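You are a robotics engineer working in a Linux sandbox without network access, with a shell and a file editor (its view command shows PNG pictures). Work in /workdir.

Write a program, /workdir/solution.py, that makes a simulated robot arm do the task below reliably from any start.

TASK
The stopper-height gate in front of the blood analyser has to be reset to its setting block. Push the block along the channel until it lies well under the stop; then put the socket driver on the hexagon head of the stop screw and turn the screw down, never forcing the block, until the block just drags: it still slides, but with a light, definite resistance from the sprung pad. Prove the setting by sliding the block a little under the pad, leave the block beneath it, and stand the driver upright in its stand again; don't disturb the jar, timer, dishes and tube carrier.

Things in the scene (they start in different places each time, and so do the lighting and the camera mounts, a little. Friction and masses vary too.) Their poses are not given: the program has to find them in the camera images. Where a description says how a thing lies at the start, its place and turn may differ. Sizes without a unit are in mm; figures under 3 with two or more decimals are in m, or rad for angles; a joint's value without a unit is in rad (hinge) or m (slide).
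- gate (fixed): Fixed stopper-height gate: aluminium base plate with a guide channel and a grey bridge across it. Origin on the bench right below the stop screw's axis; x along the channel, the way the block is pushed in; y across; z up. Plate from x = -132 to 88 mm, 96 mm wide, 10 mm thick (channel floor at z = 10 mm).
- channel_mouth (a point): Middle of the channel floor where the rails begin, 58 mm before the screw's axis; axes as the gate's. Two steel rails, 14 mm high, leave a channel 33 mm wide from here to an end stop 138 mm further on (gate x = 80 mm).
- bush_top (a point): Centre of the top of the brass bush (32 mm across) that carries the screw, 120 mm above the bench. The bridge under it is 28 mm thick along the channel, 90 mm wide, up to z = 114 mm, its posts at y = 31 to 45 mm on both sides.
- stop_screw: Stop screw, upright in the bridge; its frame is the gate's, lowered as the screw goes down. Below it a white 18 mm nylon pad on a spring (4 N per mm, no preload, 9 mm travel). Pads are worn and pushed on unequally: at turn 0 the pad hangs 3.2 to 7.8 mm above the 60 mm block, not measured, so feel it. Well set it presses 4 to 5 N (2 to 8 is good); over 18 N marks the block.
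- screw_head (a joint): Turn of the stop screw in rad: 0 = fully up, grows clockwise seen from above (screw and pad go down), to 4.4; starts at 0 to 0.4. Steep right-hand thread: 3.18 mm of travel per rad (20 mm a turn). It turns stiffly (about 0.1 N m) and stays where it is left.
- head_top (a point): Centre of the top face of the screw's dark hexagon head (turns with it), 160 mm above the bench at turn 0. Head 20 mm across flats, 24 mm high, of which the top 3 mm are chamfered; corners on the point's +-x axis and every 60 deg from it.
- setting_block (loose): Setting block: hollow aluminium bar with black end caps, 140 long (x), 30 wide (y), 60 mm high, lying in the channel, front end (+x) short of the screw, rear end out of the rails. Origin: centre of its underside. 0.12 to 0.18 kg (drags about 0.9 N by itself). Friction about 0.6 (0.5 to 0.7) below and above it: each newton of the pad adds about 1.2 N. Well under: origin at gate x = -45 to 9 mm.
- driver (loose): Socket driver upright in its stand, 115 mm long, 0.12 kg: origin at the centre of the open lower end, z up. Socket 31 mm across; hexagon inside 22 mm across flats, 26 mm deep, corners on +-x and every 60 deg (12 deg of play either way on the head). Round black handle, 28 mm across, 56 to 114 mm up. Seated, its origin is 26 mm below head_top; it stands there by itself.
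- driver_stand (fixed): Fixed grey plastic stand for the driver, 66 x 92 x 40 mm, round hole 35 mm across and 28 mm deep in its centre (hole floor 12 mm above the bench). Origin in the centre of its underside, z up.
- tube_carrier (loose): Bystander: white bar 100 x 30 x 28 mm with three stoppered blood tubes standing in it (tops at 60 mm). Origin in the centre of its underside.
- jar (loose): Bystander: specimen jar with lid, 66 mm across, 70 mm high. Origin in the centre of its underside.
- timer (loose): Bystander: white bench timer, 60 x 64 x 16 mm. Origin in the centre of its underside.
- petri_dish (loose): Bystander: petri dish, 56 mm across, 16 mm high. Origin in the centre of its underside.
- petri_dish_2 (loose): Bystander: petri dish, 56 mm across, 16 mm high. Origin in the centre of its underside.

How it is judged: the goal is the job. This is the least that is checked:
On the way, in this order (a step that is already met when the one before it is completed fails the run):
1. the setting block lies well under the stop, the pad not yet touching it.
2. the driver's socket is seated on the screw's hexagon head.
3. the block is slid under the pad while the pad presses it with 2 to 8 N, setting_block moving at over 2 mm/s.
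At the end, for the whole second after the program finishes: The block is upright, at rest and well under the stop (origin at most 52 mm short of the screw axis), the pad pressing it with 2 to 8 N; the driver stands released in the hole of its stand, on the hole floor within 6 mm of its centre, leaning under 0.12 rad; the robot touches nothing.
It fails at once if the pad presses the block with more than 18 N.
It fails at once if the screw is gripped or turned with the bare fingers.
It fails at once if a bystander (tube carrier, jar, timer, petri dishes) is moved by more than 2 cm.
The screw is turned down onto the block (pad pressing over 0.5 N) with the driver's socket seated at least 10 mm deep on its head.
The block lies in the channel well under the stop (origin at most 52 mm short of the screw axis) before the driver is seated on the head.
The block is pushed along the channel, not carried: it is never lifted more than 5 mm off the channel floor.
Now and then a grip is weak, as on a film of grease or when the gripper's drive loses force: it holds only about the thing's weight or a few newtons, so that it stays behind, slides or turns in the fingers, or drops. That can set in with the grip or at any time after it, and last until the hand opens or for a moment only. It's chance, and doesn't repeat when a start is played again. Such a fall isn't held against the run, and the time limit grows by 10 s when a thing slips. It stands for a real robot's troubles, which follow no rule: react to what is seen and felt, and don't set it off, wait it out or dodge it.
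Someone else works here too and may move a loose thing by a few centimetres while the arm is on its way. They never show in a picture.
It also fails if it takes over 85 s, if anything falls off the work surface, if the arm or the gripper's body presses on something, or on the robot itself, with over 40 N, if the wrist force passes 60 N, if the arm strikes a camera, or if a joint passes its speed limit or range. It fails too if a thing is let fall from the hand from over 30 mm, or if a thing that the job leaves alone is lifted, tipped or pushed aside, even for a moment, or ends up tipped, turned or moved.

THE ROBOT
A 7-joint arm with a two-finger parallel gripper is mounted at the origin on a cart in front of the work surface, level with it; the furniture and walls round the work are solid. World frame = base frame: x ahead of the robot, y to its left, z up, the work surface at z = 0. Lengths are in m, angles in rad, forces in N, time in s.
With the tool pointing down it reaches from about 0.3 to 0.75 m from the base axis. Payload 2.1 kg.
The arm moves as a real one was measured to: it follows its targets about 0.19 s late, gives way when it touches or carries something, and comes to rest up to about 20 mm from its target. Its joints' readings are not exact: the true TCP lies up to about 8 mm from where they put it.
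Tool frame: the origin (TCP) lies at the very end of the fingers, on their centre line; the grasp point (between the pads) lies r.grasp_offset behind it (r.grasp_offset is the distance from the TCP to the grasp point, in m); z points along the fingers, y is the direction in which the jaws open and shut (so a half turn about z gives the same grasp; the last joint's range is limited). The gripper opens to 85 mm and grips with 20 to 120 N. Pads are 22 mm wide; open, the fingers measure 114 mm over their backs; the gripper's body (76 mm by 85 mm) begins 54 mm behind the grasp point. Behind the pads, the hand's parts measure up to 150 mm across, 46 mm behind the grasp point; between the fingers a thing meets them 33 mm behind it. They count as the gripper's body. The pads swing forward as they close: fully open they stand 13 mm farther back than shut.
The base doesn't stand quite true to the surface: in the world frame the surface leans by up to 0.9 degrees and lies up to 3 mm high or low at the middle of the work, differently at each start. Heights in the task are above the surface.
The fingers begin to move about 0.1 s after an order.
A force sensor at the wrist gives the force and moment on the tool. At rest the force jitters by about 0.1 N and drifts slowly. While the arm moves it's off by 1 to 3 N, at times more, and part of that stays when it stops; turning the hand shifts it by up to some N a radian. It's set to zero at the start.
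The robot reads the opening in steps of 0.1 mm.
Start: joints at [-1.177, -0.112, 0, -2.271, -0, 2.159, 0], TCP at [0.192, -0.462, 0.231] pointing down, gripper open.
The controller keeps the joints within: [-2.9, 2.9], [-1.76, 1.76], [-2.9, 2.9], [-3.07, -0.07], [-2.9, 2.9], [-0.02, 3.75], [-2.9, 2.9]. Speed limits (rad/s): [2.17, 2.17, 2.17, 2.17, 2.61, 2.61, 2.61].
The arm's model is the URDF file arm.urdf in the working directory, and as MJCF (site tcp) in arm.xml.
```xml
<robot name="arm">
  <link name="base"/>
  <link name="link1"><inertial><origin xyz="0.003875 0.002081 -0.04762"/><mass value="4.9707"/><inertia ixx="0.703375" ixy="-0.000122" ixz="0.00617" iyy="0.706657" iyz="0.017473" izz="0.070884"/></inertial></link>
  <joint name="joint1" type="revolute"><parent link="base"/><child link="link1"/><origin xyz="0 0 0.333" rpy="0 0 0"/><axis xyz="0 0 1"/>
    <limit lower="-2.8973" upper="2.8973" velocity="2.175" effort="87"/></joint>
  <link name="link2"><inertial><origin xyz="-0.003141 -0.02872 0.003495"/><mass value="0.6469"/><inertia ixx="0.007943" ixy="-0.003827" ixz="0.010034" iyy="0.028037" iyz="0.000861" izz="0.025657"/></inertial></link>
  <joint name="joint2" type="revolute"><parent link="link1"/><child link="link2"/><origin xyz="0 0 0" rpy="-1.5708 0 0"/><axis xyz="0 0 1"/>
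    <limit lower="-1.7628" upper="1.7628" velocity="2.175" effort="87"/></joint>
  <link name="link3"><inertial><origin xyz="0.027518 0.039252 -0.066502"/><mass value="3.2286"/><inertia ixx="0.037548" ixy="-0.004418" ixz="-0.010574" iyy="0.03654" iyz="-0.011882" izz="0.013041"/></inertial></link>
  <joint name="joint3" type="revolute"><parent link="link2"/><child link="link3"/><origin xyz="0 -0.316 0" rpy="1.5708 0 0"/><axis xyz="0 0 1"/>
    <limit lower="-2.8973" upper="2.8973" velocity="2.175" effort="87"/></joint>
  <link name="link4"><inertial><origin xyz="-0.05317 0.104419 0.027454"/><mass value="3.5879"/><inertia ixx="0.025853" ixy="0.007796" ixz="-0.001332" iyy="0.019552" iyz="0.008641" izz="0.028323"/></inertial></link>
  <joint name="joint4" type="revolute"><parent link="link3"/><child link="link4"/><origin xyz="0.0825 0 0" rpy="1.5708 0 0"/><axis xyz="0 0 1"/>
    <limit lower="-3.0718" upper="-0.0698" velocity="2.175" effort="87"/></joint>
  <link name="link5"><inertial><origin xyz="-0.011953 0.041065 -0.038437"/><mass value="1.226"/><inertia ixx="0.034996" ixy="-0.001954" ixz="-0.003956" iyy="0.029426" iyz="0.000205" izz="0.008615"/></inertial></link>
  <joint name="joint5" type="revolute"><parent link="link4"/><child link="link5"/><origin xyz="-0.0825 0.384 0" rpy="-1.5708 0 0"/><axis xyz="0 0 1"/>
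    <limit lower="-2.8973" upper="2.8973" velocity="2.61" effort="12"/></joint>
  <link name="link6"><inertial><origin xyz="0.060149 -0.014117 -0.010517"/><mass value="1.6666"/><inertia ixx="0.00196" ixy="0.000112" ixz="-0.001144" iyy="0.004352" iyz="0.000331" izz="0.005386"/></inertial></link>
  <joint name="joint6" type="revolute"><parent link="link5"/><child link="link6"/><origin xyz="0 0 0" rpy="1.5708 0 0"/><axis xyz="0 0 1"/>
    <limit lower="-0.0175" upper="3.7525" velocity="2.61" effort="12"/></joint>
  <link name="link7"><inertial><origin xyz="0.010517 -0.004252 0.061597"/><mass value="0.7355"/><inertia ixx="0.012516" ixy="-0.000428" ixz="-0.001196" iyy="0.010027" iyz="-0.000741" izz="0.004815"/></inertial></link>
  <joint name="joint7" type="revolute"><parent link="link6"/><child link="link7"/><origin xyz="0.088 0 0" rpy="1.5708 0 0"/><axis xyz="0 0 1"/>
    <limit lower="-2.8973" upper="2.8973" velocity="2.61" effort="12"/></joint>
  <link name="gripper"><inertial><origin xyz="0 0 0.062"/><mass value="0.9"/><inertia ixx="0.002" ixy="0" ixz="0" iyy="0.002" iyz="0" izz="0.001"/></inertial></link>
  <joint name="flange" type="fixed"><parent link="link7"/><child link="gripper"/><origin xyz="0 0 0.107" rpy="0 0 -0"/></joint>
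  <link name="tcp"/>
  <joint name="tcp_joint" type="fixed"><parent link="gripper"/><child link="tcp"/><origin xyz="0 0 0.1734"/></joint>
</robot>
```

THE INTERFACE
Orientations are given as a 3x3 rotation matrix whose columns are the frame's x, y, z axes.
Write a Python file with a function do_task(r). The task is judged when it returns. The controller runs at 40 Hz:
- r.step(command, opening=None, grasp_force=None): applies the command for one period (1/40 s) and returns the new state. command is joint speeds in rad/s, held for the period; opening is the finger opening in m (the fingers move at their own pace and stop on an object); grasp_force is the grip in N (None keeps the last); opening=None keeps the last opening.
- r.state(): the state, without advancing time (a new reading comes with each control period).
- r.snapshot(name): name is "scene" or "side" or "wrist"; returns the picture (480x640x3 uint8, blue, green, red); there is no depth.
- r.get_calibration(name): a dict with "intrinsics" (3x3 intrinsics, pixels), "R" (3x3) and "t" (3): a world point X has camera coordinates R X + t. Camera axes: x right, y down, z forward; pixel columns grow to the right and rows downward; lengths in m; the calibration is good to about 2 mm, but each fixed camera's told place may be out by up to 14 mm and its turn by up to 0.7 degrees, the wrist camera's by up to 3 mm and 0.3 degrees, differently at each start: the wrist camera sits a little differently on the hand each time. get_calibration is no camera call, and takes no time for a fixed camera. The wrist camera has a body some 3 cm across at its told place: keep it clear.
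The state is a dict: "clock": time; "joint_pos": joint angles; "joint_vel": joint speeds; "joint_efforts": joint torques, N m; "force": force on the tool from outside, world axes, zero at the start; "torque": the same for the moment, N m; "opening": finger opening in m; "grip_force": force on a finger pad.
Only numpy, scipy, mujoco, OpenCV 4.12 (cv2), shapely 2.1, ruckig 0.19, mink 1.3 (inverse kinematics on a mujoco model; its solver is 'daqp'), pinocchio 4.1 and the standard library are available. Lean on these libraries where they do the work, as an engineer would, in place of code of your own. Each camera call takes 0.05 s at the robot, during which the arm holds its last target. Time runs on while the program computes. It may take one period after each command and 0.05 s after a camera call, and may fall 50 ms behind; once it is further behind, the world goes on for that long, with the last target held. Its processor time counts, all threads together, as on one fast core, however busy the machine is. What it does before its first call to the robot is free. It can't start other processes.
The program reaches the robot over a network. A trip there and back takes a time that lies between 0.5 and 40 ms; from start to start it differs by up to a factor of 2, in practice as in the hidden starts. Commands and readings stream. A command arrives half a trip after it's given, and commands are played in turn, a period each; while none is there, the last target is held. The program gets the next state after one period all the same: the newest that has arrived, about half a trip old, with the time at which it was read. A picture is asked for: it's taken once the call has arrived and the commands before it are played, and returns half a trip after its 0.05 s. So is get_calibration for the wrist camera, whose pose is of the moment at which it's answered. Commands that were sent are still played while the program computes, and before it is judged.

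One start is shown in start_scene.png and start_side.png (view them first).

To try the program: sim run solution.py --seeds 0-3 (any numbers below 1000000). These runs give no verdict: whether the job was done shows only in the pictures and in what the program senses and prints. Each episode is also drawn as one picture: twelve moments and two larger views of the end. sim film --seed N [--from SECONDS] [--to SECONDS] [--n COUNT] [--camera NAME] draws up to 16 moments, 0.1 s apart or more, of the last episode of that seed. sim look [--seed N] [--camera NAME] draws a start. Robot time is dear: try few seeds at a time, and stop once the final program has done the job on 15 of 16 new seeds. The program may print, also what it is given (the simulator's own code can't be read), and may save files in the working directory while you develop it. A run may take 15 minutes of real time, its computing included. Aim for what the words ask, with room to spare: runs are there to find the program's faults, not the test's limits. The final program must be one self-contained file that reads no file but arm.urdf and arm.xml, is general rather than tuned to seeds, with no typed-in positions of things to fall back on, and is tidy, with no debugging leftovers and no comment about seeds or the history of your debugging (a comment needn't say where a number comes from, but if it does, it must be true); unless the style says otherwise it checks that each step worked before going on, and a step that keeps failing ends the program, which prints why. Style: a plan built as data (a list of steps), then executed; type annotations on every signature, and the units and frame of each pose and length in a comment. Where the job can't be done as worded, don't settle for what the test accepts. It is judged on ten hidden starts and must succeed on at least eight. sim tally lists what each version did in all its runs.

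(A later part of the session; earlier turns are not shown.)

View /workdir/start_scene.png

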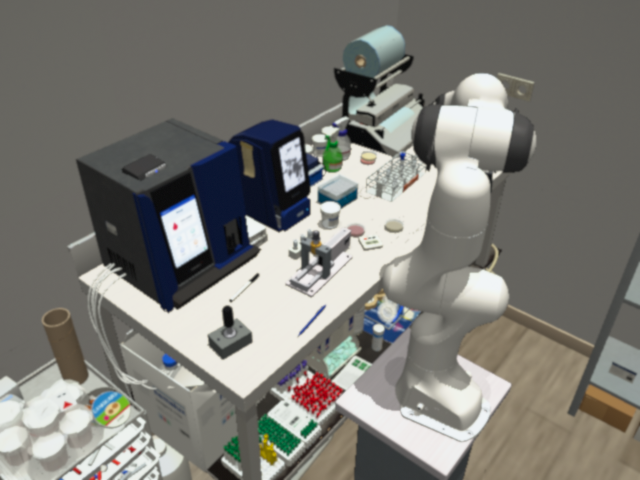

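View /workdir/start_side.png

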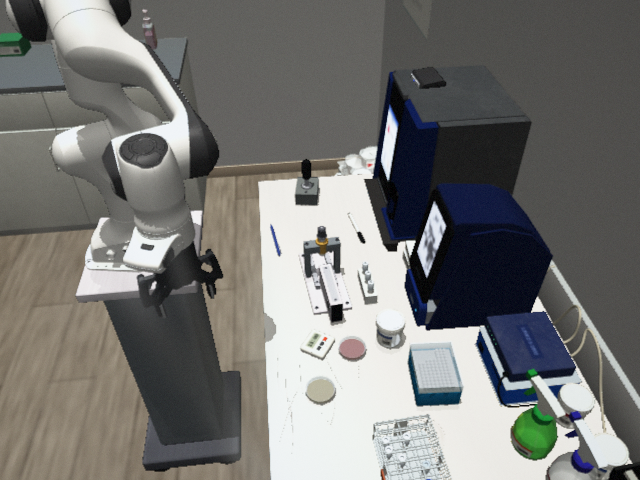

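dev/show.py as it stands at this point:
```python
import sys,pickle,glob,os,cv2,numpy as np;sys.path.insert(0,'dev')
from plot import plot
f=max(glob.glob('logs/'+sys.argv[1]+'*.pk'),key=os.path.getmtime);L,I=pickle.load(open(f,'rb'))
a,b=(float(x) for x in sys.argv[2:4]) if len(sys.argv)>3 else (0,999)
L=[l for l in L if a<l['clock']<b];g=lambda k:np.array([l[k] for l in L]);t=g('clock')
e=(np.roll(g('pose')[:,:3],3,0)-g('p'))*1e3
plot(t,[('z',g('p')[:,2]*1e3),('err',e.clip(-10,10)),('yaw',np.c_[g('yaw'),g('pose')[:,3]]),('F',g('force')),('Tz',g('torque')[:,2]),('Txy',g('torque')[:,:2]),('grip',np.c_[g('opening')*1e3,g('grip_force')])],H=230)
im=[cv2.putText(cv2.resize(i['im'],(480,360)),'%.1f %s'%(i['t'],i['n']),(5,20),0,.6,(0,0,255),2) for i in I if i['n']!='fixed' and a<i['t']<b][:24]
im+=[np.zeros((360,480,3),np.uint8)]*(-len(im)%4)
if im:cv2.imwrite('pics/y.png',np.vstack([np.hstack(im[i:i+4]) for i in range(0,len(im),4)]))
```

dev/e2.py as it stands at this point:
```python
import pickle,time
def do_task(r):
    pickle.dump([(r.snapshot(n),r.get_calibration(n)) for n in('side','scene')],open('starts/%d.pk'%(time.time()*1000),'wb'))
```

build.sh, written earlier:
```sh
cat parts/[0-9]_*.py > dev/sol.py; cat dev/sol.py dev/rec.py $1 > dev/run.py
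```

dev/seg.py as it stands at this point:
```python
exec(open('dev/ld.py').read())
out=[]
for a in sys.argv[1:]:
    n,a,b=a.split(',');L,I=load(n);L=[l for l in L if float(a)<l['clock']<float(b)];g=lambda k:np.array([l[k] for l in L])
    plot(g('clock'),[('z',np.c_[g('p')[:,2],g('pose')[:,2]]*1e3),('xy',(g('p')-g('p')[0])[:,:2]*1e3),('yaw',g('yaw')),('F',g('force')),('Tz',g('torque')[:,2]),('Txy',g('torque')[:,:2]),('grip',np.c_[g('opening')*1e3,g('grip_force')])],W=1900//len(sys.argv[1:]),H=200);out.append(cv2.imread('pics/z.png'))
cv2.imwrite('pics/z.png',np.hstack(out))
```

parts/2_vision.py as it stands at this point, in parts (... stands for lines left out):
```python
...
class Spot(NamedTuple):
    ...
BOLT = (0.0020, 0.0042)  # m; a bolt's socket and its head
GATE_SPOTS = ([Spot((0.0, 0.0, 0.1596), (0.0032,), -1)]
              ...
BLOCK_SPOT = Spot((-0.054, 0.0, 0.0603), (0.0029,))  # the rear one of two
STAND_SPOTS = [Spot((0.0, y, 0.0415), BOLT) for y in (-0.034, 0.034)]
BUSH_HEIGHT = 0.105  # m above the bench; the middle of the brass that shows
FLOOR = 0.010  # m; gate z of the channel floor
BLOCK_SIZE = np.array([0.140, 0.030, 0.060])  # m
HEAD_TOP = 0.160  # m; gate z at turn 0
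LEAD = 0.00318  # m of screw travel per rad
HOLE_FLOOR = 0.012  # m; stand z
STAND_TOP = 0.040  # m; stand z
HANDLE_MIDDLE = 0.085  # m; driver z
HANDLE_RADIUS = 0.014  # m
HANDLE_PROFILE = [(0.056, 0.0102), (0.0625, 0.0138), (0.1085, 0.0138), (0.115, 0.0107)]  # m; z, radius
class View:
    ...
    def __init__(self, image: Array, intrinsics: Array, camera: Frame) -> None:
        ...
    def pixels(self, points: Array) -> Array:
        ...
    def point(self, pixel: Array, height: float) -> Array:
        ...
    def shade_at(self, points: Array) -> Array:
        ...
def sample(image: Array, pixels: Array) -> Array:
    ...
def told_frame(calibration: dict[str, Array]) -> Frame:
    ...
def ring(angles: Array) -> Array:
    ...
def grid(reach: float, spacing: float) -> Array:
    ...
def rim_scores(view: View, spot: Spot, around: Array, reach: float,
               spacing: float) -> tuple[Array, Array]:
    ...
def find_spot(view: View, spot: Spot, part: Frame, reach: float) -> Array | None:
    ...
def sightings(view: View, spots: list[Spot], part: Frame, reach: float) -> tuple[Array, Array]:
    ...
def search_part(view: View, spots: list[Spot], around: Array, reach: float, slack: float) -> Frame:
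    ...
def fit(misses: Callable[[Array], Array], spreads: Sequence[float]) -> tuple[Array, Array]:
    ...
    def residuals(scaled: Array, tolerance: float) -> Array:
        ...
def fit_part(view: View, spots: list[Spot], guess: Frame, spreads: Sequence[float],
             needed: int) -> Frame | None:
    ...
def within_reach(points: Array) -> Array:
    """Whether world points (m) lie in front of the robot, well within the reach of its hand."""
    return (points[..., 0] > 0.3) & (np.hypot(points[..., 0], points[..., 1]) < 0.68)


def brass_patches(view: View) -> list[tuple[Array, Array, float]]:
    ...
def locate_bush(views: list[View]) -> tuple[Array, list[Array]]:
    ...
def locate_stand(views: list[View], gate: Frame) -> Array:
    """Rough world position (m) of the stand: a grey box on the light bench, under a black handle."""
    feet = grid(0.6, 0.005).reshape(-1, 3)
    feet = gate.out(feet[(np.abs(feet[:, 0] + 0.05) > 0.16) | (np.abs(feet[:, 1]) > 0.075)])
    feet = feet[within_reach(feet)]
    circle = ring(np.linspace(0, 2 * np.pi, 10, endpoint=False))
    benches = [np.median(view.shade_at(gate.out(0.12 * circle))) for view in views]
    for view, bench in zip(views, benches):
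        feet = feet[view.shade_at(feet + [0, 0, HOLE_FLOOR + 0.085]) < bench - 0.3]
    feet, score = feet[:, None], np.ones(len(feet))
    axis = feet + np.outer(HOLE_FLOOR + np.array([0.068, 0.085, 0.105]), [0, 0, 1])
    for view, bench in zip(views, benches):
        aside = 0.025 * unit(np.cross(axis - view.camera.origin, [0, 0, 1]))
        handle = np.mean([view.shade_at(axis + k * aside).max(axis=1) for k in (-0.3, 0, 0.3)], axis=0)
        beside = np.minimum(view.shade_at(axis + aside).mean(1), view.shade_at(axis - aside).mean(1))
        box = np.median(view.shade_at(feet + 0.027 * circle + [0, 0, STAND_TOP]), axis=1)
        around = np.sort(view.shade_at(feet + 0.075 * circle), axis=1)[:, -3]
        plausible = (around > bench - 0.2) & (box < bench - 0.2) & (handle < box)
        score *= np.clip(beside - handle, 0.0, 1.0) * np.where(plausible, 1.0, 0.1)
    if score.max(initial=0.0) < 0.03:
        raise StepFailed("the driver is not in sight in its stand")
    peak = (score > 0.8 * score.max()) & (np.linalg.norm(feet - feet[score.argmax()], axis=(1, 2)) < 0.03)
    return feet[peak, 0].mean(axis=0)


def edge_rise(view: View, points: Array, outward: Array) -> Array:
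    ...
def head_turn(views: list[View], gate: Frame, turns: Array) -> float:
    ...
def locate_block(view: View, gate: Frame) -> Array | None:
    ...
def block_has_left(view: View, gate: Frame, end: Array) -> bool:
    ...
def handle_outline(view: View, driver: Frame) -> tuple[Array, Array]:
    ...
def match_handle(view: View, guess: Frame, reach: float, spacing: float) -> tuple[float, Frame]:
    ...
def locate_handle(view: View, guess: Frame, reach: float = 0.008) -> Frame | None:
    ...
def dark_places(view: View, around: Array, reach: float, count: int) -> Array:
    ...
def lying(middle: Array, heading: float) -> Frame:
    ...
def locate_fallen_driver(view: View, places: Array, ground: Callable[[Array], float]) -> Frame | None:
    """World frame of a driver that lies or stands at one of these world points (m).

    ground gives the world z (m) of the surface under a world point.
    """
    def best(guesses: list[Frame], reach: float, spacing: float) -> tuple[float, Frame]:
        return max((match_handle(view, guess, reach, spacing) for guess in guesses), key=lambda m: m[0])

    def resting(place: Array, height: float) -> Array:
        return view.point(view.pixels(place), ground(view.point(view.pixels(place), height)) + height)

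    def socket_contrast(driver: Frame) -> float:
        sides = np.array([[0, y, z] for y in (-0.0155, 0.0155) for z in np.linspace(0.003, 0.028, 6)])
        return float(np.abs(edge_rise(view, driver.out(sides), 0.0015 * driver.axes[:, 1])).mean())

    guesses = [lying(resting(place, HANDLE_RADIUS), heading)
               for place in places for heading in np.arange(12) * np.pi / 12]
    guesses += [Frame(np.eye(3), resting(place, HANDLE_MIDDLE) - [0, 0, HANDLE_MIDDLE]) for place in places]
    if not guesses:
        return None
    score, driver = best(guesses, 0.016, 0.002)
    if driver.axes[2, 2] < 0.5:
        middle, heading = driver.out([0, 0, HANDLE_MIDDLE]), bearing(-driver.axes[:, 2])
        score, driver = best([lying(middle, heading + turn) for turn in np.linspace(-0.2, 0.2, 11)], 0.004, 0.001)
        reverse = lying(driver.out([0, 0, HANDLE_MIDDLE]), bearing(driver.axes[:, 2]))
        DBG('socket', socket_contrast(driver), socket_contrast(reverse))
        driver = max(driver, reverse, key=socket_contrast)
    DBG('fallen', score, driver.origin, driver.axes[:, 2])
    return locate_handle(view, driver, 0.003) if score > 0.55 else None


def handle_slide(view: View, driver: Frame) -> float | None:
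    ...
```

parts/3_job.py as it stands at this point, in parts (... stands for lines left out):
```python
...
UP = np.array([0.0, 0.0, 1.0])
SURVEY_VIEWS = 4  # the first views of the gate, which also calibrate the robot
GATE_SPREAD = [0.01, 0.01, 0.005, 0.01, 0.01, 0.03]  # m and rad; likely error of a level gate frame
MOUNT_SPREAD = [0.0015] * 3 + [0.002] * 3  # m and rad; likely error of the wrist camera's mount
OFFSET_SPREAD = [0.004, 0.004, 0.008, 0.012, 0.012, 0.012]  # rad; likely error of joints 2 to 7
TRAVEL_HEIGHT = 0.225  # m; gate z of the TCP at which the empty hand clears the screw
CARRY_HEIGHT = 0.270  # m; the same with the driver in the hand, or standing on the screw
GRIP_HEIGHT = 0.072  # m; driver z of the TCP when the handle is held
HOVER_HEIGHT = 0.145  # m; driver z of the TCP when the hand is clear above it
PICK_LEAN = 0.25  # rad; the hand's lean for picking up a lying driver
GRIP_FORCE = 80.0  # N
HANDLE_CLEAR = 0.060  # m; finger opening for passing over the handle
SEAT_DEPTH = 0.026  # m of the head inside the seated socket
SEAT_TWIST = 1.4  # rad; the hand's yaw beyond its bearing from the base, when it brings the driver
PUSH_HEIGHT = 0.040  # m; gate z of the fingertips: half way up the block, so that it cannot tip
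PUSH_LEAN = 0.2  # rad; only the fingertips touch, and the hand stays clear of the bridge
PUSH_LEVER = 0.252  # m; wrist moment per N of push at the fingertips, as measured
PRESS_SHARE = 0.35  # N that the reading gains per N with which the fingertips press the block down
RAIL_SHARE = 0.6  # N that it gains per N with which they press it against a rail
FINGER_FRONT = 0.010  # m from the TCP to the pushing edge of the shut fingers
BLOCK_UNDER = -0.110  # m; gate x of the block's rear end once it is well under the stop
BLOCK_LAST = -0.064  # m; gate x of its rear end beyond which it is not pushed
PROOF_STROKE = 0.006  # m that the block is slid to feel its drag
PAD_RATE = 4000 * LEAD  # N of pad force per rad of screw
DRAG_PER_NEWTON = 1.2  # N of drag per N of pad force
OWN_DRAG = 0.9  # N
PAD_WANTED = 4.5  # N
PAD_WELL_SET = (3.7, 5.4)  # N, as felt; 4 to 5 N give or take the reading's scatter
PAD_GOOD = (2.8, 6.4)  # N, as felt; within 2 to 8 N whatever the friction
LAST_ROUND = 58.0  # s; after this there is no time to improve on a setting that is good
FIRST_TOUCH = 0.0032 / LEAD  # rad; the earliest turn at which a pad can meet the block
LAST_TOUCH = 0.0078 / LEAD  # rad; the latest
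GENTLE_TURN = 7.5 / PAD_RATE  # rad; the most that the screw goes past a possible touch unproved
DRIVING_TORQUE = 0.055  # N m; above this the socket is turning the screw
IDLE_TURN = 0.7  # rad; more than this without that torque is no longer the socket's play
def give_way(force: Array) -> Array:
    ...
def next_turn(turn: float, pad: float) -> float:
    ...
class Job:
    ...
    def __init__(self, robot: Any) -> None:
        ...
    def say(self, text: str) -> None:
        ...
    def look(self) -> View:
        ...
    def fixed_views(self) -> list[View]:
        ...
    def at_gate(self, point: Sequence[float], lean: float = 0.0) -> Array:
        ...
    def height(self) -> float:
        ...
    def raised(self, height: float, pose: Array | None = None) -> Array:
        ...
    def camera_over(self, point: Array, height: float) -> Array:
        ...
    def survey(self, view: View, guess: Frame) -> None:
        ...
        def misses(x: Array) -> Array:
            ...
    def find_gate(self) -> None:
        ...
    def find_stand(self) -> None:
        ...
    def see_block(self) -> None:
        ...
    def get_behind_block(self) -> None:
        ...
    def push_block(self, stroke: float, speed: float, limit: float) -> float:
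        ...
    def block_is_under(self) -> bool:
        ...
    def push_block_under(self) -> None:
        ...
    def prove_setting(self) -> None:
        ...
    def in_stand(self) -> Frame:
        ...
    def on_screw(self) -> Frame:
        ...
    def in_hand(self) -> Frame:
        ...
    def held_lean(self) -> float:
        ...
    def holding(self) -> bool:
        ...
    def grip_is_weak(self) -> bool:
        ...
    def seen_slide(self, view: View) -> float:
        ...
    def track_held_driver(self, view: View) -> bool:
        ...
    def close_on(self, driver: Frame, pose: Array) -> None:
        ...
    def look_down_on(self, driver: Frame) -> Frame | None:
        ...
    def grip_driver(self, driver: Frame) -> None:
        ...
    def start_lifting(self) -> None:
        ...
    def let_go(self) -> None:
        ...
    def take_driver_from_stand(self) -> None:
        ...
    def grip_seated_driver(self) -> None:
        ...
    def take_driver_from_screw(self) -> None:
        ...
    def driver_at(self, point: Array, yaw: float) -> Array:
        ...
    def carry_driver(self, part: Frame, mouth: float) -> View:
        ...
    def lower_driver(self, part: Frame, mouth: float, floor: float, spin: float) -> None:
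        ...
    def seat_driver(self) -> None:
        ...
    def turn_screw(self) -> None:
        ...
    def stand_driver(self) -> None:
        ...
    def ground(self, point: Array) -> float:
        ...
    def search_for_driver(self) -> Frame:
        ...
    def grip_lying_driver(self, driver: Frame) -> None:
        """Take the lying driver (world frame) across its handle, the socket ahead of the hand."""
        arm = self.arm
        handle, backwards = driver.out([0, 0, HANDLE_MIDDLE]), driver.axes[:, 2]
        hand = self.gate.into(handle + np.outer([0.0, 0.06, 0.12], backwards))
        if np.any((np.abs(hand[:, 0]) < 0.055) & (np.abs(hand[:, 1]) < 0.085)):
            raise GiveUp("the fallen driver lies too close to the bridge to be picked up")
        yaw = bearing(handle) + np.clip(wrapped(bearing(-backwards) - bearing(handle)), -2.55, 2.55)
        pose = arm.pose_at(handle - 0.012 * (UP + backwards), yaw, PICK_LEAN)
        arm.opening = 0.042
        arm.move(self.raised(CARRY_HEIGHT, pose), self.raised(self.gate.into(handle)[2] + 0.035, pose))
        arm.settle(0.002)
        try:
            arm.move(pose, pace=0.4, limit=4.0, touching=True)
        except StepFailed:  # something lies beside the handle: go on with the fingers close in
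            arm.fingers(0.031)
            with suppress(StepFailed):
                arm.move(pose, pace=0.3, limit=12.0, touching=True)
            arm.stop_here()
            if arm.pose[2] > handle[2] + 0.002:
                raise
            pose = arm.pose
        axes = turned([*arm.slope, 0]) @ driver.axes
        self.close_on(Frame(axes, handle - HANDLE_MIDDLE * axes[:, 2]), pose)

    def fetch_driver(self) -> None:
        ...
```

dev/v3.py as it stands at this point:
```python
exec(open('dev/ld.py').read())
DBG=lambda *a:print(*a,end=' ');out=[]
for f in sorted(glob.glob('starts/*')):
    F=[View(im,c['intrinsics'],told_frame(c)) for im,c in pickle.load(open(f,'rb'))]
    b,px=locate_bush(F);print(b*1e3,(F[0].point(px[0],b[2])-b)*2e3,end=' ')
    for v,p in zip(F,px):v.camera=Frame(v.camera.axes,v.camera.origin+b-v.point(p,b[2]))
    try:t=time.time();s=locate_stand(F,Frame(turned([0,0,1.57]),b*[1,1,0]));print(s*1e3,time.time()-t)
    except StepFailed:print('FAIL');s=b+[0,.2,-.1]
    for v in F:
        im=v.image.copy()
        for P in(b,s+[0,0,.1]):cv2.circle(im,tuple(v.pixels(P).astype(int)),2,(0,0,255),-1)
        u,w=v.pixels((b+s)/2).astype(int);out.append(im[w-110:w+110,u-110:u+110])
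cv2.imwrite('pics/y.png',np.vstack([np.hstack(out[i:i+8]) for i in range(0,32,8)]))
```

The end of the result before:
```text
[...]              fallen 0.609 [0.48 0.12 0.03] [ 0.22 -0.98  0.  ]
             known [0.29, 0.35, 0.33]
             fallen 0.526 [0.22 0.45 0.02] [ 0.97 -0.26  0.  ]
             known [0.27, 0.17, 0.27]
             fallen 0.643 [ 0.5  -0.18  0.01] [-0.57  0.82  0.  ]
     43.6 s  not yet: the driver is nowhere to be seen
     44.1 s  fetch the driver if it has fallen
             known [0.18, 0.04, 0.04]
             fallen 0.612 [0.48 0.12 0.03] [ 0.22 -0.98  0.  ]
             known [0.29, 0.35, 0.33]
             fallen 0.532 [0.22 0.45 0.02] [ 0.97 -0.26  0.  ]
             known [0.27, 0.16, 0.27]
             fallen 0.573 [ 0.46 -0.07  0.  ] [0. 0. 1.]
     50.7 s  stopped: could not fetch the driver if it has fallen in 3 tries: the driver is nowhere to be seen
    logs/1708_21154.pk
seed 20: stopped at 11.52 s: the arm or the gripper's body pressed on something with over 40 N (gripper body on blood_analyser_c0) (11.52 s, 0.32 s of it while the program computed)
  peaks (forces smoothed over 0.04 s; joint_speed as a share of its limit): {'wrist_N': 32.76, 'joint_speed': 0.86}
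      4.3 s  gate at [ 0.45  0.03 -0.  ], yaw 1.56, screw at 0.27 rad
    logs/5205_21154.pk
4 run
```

```bash
cd /workdir; cat > dev/v4.py <<'E'
exec(open('dev/ld.py').read())
L,I=load('5205');i=I[-1];F=[I[0]['v'],I[1]['v']];g=i['gate'];b,px=locate_bush(F);B=g.out([0,0,BUSH_HEIGHT])
for w,p in zip(F,px):print((B-w.point(p,B[2]))*1e3);w.camera=Frame(w.camera.axes,w.camera.origin+B-w.point(p,B[2]))
f=locate_stand(F,g);print(f,L[-1]['p']);o=[]
for v in F:
    im=v.image.copy()
    for P in (B,f+[0,0,.1]):cv2.circle(im,tuple(v.pixels(P).astype(int)),2,(0,0,255),-1)
    u,w=v.pixels(B).astype(int);o.append(cv2.resize(im[w-120:w+120,u-120:u+120],None,fx=4,fy=4,interpolation=cv2.INTER_CUBIC))
cv2.imwrite('pics/z.png',np.hstack(o))
E
python3 dev/show.py 1708 29 37; python3 dev/v4.py
```

View /workdir/pics/z.png

View /workdir/pics/y.png

```text
[-2.74 10.39  0.  ]
[-10.98  17.17  -0.  ]
[ 0.67 -0.08  0.  ] [ 0.62 -0.05  0.23]
```

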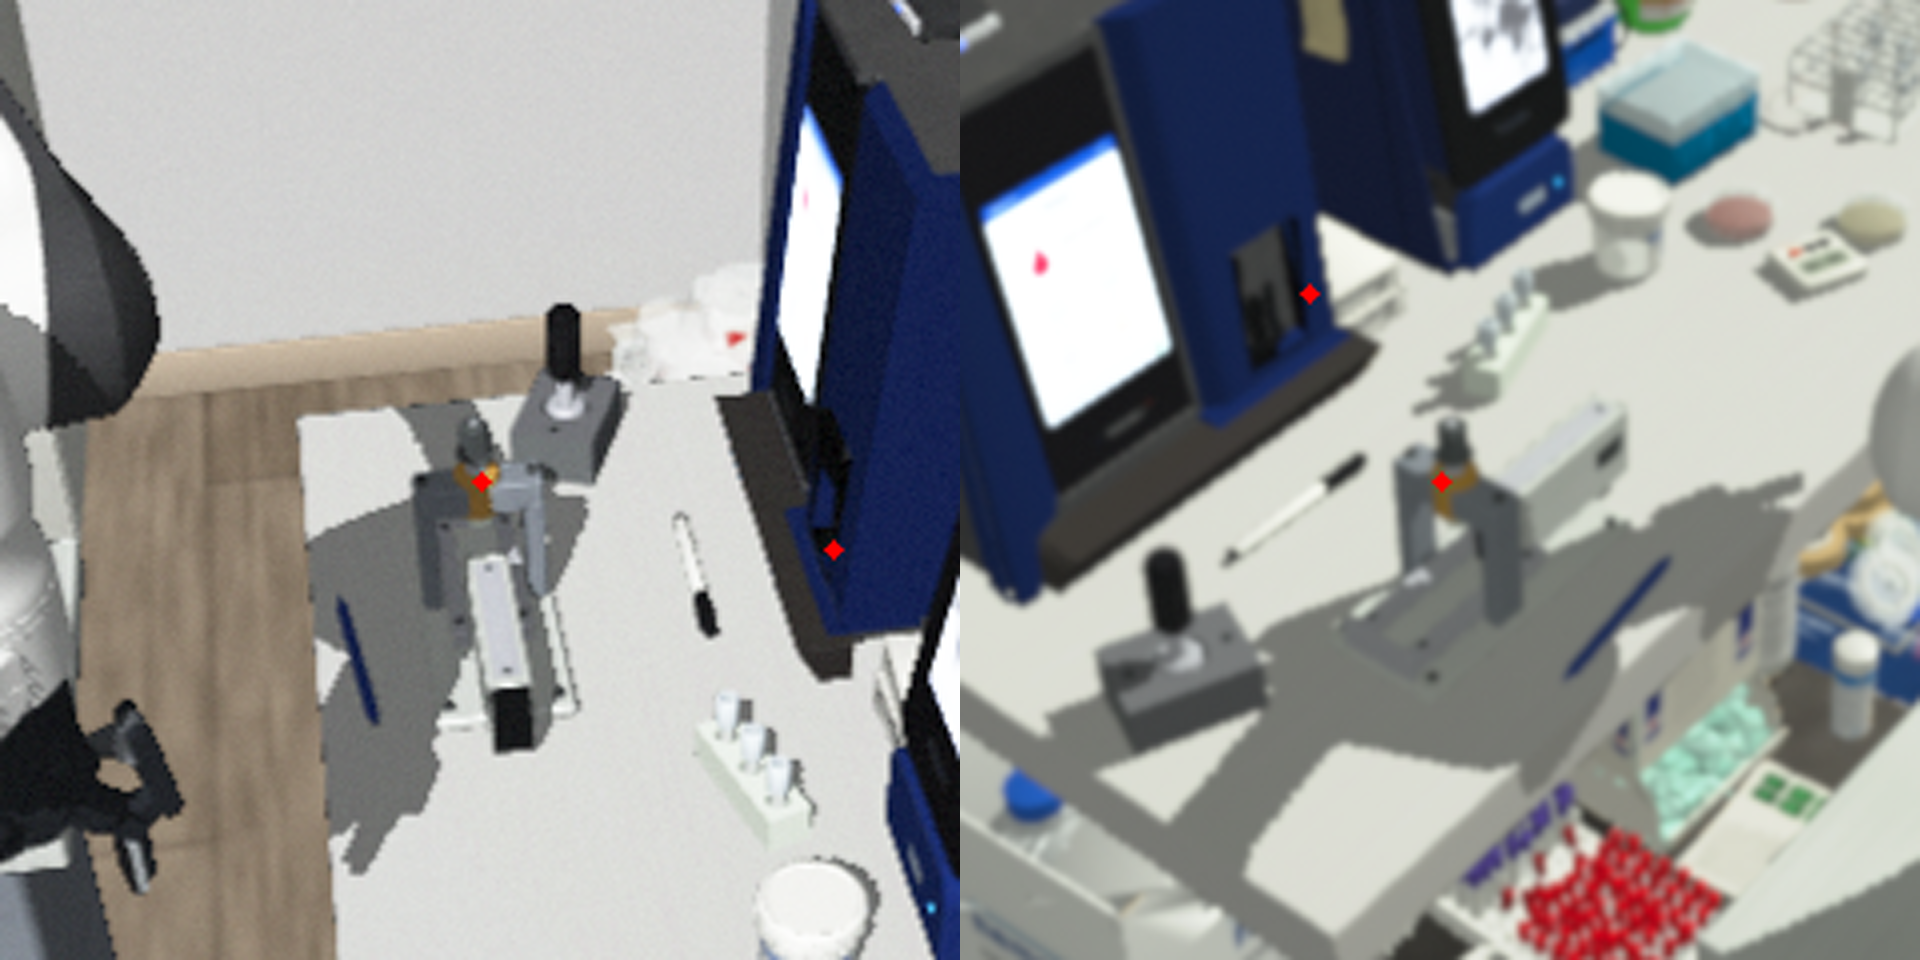

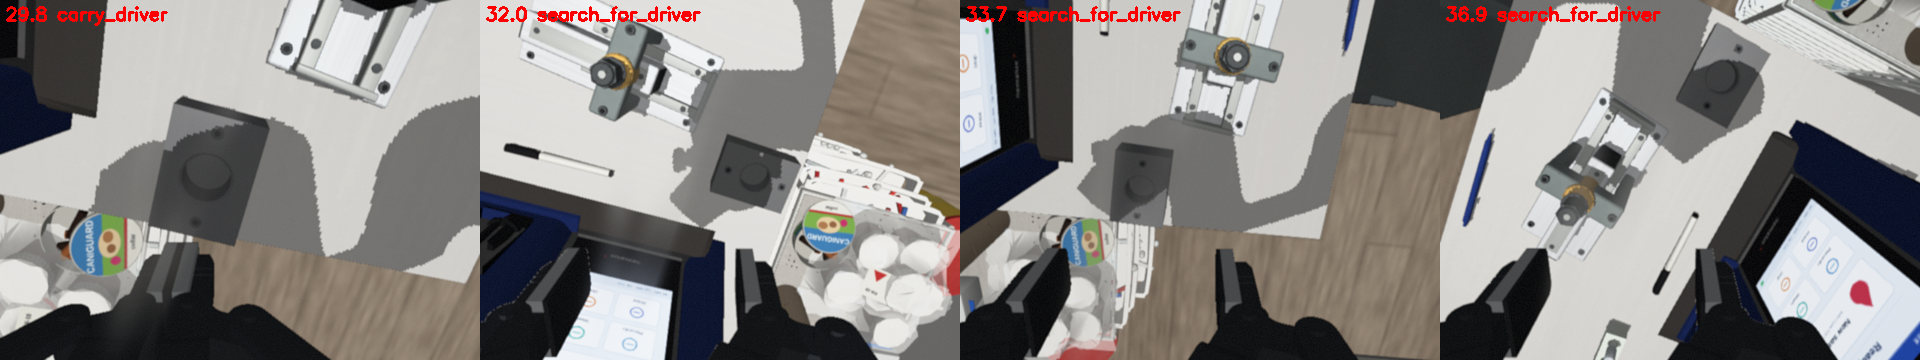

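```bash
cd /workdir; python3 - <<'E'
s=open('parts/2_vision.py').read()
s=s.replace('''lie in front of the robot, well within the reach of its hand."""
    return (points[..., 0] > 0.3) & (np.hypot(points[..., 0], points[..., 1]) < 0.68)''','''lie where the hand may go: within its reach and short of the analysers."""
    x, y = points[..., 0], points[..., 1]
    return (x > 0.3) & (x < 0.605) & (np.hypot(x, y) < 0.7)''')
s=s.replace("[np.median(view.shade_at(gate.out(0.12 * circle))) for view in views]","[np.percentile(view.shade_at(feet), 70) for view in views]")
s=s.replace("        plausible = (around > bench - 0.2) & (box < bench - 0.2) & (handle < box)\n","""        blue = sample(view.image[..., 0] - 1.3 * view.image[..., 2], view.pixels(axis)).mean(axis=1)
        plausible = (around > bench - 0.3) & (box < bench - 0.2) & (handle < box) & (blue < 12)
""").replace("np.where(plausible, 1.0, 0.1)","np.where(plausible, 1.0, 0.2)").replace("initial=0.0) < 0.03","initial=0.0) < 0.06").replace("score > 0.55 else","score > 0.7 else")
s=s.replace("    peak = (score > 0.8","    DBG('stand score', round(float(score.max()), 2), round(float(score[np.linalg.norm(feet[:, 0] - feet[score.argmax(), 0], axis=1) > .05].max()), 2))\n    peak = (score > 0.8")
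open('parts/2_vision.py','w').write(s)
s=open('parts/3_job.py').read()
s=s.replace("""        hand = self.gate.into(handle + np.outer([0.0, 0.06, 0.12], backwards))
        if np.any((np.abs(hand[:, 0]) < 0.055) & (np.abs(hand[:, 1]) < 0.085)):
            raise GiveUp("the fallen driver lies too close to the bridge to be picked up")""","""        hand = handle + np.outer([0.0, 0.04, 0.08], backwards)
        near_bridge = np.all(np.abs(self.gate.into(hand)[:, :2]) < [0.05, 0.08], axis=1)
        if near_bridge.any() or not within_reach(hand).all():
            raise GiveUp("there is no room for the hand where the driver has fallen")""")
open('parts/3_job.py','w').write(s)
s=open('dev/v3.py').read()
s=s.replace("out.append(im[w-110:w+110,u-110:u+110])","out.append(im[w-70:w+70,u-70:u+70])").replace("out[i:i+8]) for i in range(0,32,8)","out[1::2][i:i+13]) for i in range(0,78,13)").replace("print(s*1e3,time.time()-t)","print((s[:2]*1e3).round())").replace("print(b*1e3,(F[0].point(px[0],b[2])-b)*2e3","print((b[:2]*1e3).round(),((F[0].point(px[0],b[2])-b)[:2]*2e3).round()")
open('dev/v3.py','w').write(s)
E
sh dev/build.sh; sim run dev/e2.py --seeds 19-80 | tail -1; python3 dev/v3.py
```

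View /workdir/pics/y.png

```text
62 run
[511.   6.] [-23.  28.] stand score 1.0 0.0 [451. 186.]
[533. -42.] [ -7. -18.] stand score 1.0 0.0 [556. 218.]
[522.  14.] [-18.  18.] stand score 1.0 0.0 [444. 203.]
[ 512. -134.] [-15.   4.] stand score 1.0 0.0 [484. 106.]
[ 461. -160.] [-10.  27.] stand score 0.82 0.0 [453. 164.]
[466. -90.] [-5. -3.] stand score 1.0 0.0 [501. 148.]
[508. 100.] [ 7. 16.] stand score 0.54 0.0 [388. 142.]
[ 453. -139.] [-28.   1.] stand score 0.72 0.0 [460. 210.]
[496. -46.] [-27.  26.] stand score 1.0 0.0 [480. 214.]
[455.   2.] [6. 3.] stand score 0.83 0.0 [433. 200.]
[ 524. -143.] [-11.  13.] stand score 1.0 0.0 [413. 100.]
[490.   7.] [ -7. -30.] stand score 0.93 0.0 [462. 221.]
[431. -69.] [ 12. -10.] stand score 1.0 0.0 [442. 132.]
[487. -76.] [ 10. -29.] stand score 1.0 0.0 [413. 113.]
[ 523. -101.] [-0. 25.] stand score 1.0 0.0 [465. 116.]
[455. -58.] [-35. -16.] stand score 1.0 0.0 [413. 111.]
[477.  71.] [ 9. -8.] stand score 1.0 0.0 [558. 237.]
[451.  12.] [-7.  4.] stand score 1.0 0.0 [532. 191.]
[526. -93.] [-30.  -6.] stand score 1.0 0.0 [488. 209.]
[497. -41.] [23. -0.] stand score 0.89 0.0 [495. 170.]
[439. -81.] [-11.  -3.] stand score 1.0 0.0 [474. 208.]
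[ 492. -113.] [-12. -25.] stand score 1.0 0.0 [437.  68.]
[425.  45.] [  2. -36.] stand score 1.0 0.0 [545. 189.]
[ 482. -122.] [30. 30.] stand score 1.0 0.0 [468. 157.]
[ 520. -189.] [ -4. -15.] stand score 1.0 0.0 [449. 210.]
[ 500. -110.] [ 16. -33.] stand score 1.0 0.0 [414. 179.]
[486.  45.] [-20.  16.] stand score 0.9 0.0 [541. 216.]
[461.  33.] [-2.  1.] stand score 1.0 0.0 [419. 199.]
[547. -52.] [-33.  -5.] stand score 1.0 0.0 [459. 187.]
[494.  56.] [ 3. 39.] stand score 0.97 0.0 [486. 239.]
[ 447. -121.] [ 8. 10.] stand score 0.96 0.0 [484. 113.]
[498. -32.] [-8. -4.] stand score 0.75 0.0 [573. 155.]
[ 467. -190.] [-11.  15.] stand score 1.0 0.0 [411. 121.]
[502. -75.] [1. 2.] stand score 1.0 0.0 [489. 135.]
[ 495. -136.] [-9.  5.] stand score 0.58 0.0 [444. 207.]
[ 450. -105.] [13. 37.] stand score 1.0 0.0 [484. 100.]
[540.  -9.] [-15.  14.] stand score 0.51 0.0 [579. 189.]
[472. -67.] [4. 4.] stand score 1.0 0.01 [402. 198.]
[440. -60.] [-5.  4.] stand score 1.0 0.0 [434. 111.]
[ 515. -130.] [-10.  42.] stand score 1.0 0.0 [514. 173.]
[503. -94.] [ 11. -25.] stand score 0.88 0.0 [453. 205.]
[ 488. -188.] [-21. -13.] stand score 0.73 0.01 [516. 194.]
[527. -19.] [-17.   4.] stand score 1.0 0.0 [428. 221.]
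[455.   5.] [21. 15.] stand score 0.72 0.0 [403. 188.]
[557. -57.] [-26.   2.] stand score 1.0 0.0 [525. 216.]
[ 440. -138.] [-13.  20.] stand score 1.0 0.0 [494. 196.]
[450. -66.] [8. 6.] stand score 0.69 0.0 [413. 234.]
[450. -66.] [-13. -15.] stand score 0.91 0.0 [454. 153.]
[512. -40.] [ 9. -2.] stand score 1.0 0.0 [400. 108.]
[467.  67.] [-0. -3.] stand score 1.0 0.0 [467. 240.]
[ 537. -114.] [14.  6.] stand score 1.0 0.0 [473. 198.]
[ 473. -196.] [-2. 20.] stand score 1.0 0.0 [560. 103.]
[475.  67.] [-22.   7.] stand score 0.69 0.0 [435. 230.]
[ 474. -105.] [ -6. -19.] stand score 1.0 0.0 [434. 194.]
[ 497. -150.] [15. 24.] stand score 1.0 0.0 [396. 216.]
[ 478. -117.] [ 2. 22.] stand score 1.0 0.0 [544.  98.]
[470.  42.] [22.  1.] stand score 0.62 0.0 [560. 212.]
[ 494. -154.] [-11.  14.] stand score 0.95 0.0 [476.  79.]
[ 408. -154.] [-1. -8.] stand score 1.0 0.0 [528. 180.]
[443.  11.] [-21. -10.] stand score 1.0 0.0 [418. 193.]
[516.  25.] [-14.  35.] stand score 1.0 0.0 [429. 208.]
[533. -66.] [ 0. -3.] stand score 1.0 0.0 [448. 125.]
[ 463. -176.] [-10. -43.] stand score 1.0 0.0 [496.  42.]
[ 506. -124.] [15. 14.] stand score 1.0 0.0 [411. 223.]
[534. -63.] [-6. -5.] stand score 1.0 0.0 [373. 210.]
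[ 502. -126.] [-10.  18.] stand score 0.9 0.0 [376. 209.]
[503. -63.] [17. -4.] stand score 1.0 0.0 [510. 136.]
[484. -17.] [10.  1.] stand score 0.9 0.0 [390. 248.]
[ 505. -149.] [-18.   6.] stand score 1.0 0.0 [559.  77.]
[472. -96.] [29. -6.] stand score 0.6 0.0 [567. 201.]
[467. -68.] [26.  2.] stand score 1.0 0.0 [409. 141.]
[413. -96.] [-1. -1.] stand score 1.0 0.0 [374. 195.]
[ 462. -160.] [17.  8.] stand score 1.0 0.0 [480. 107.]
[490.  -8.] [-21.  -3.] stand score 1.0 0.0 [429. 236.]
[438.  -7.] [  6. -38.] stand score 0.98 0.0 [398. 221.]
[423. -10.] [ 6. 21.] stand score 1.0 0.0 [523. 186.]
[ 498. -122.] [-16.  -9.] stand score 1.0 0.0 [516. 209.]
[ 502. -204.] [  2. -23.] stand score 1.0 0.0 [531.  85.]
```

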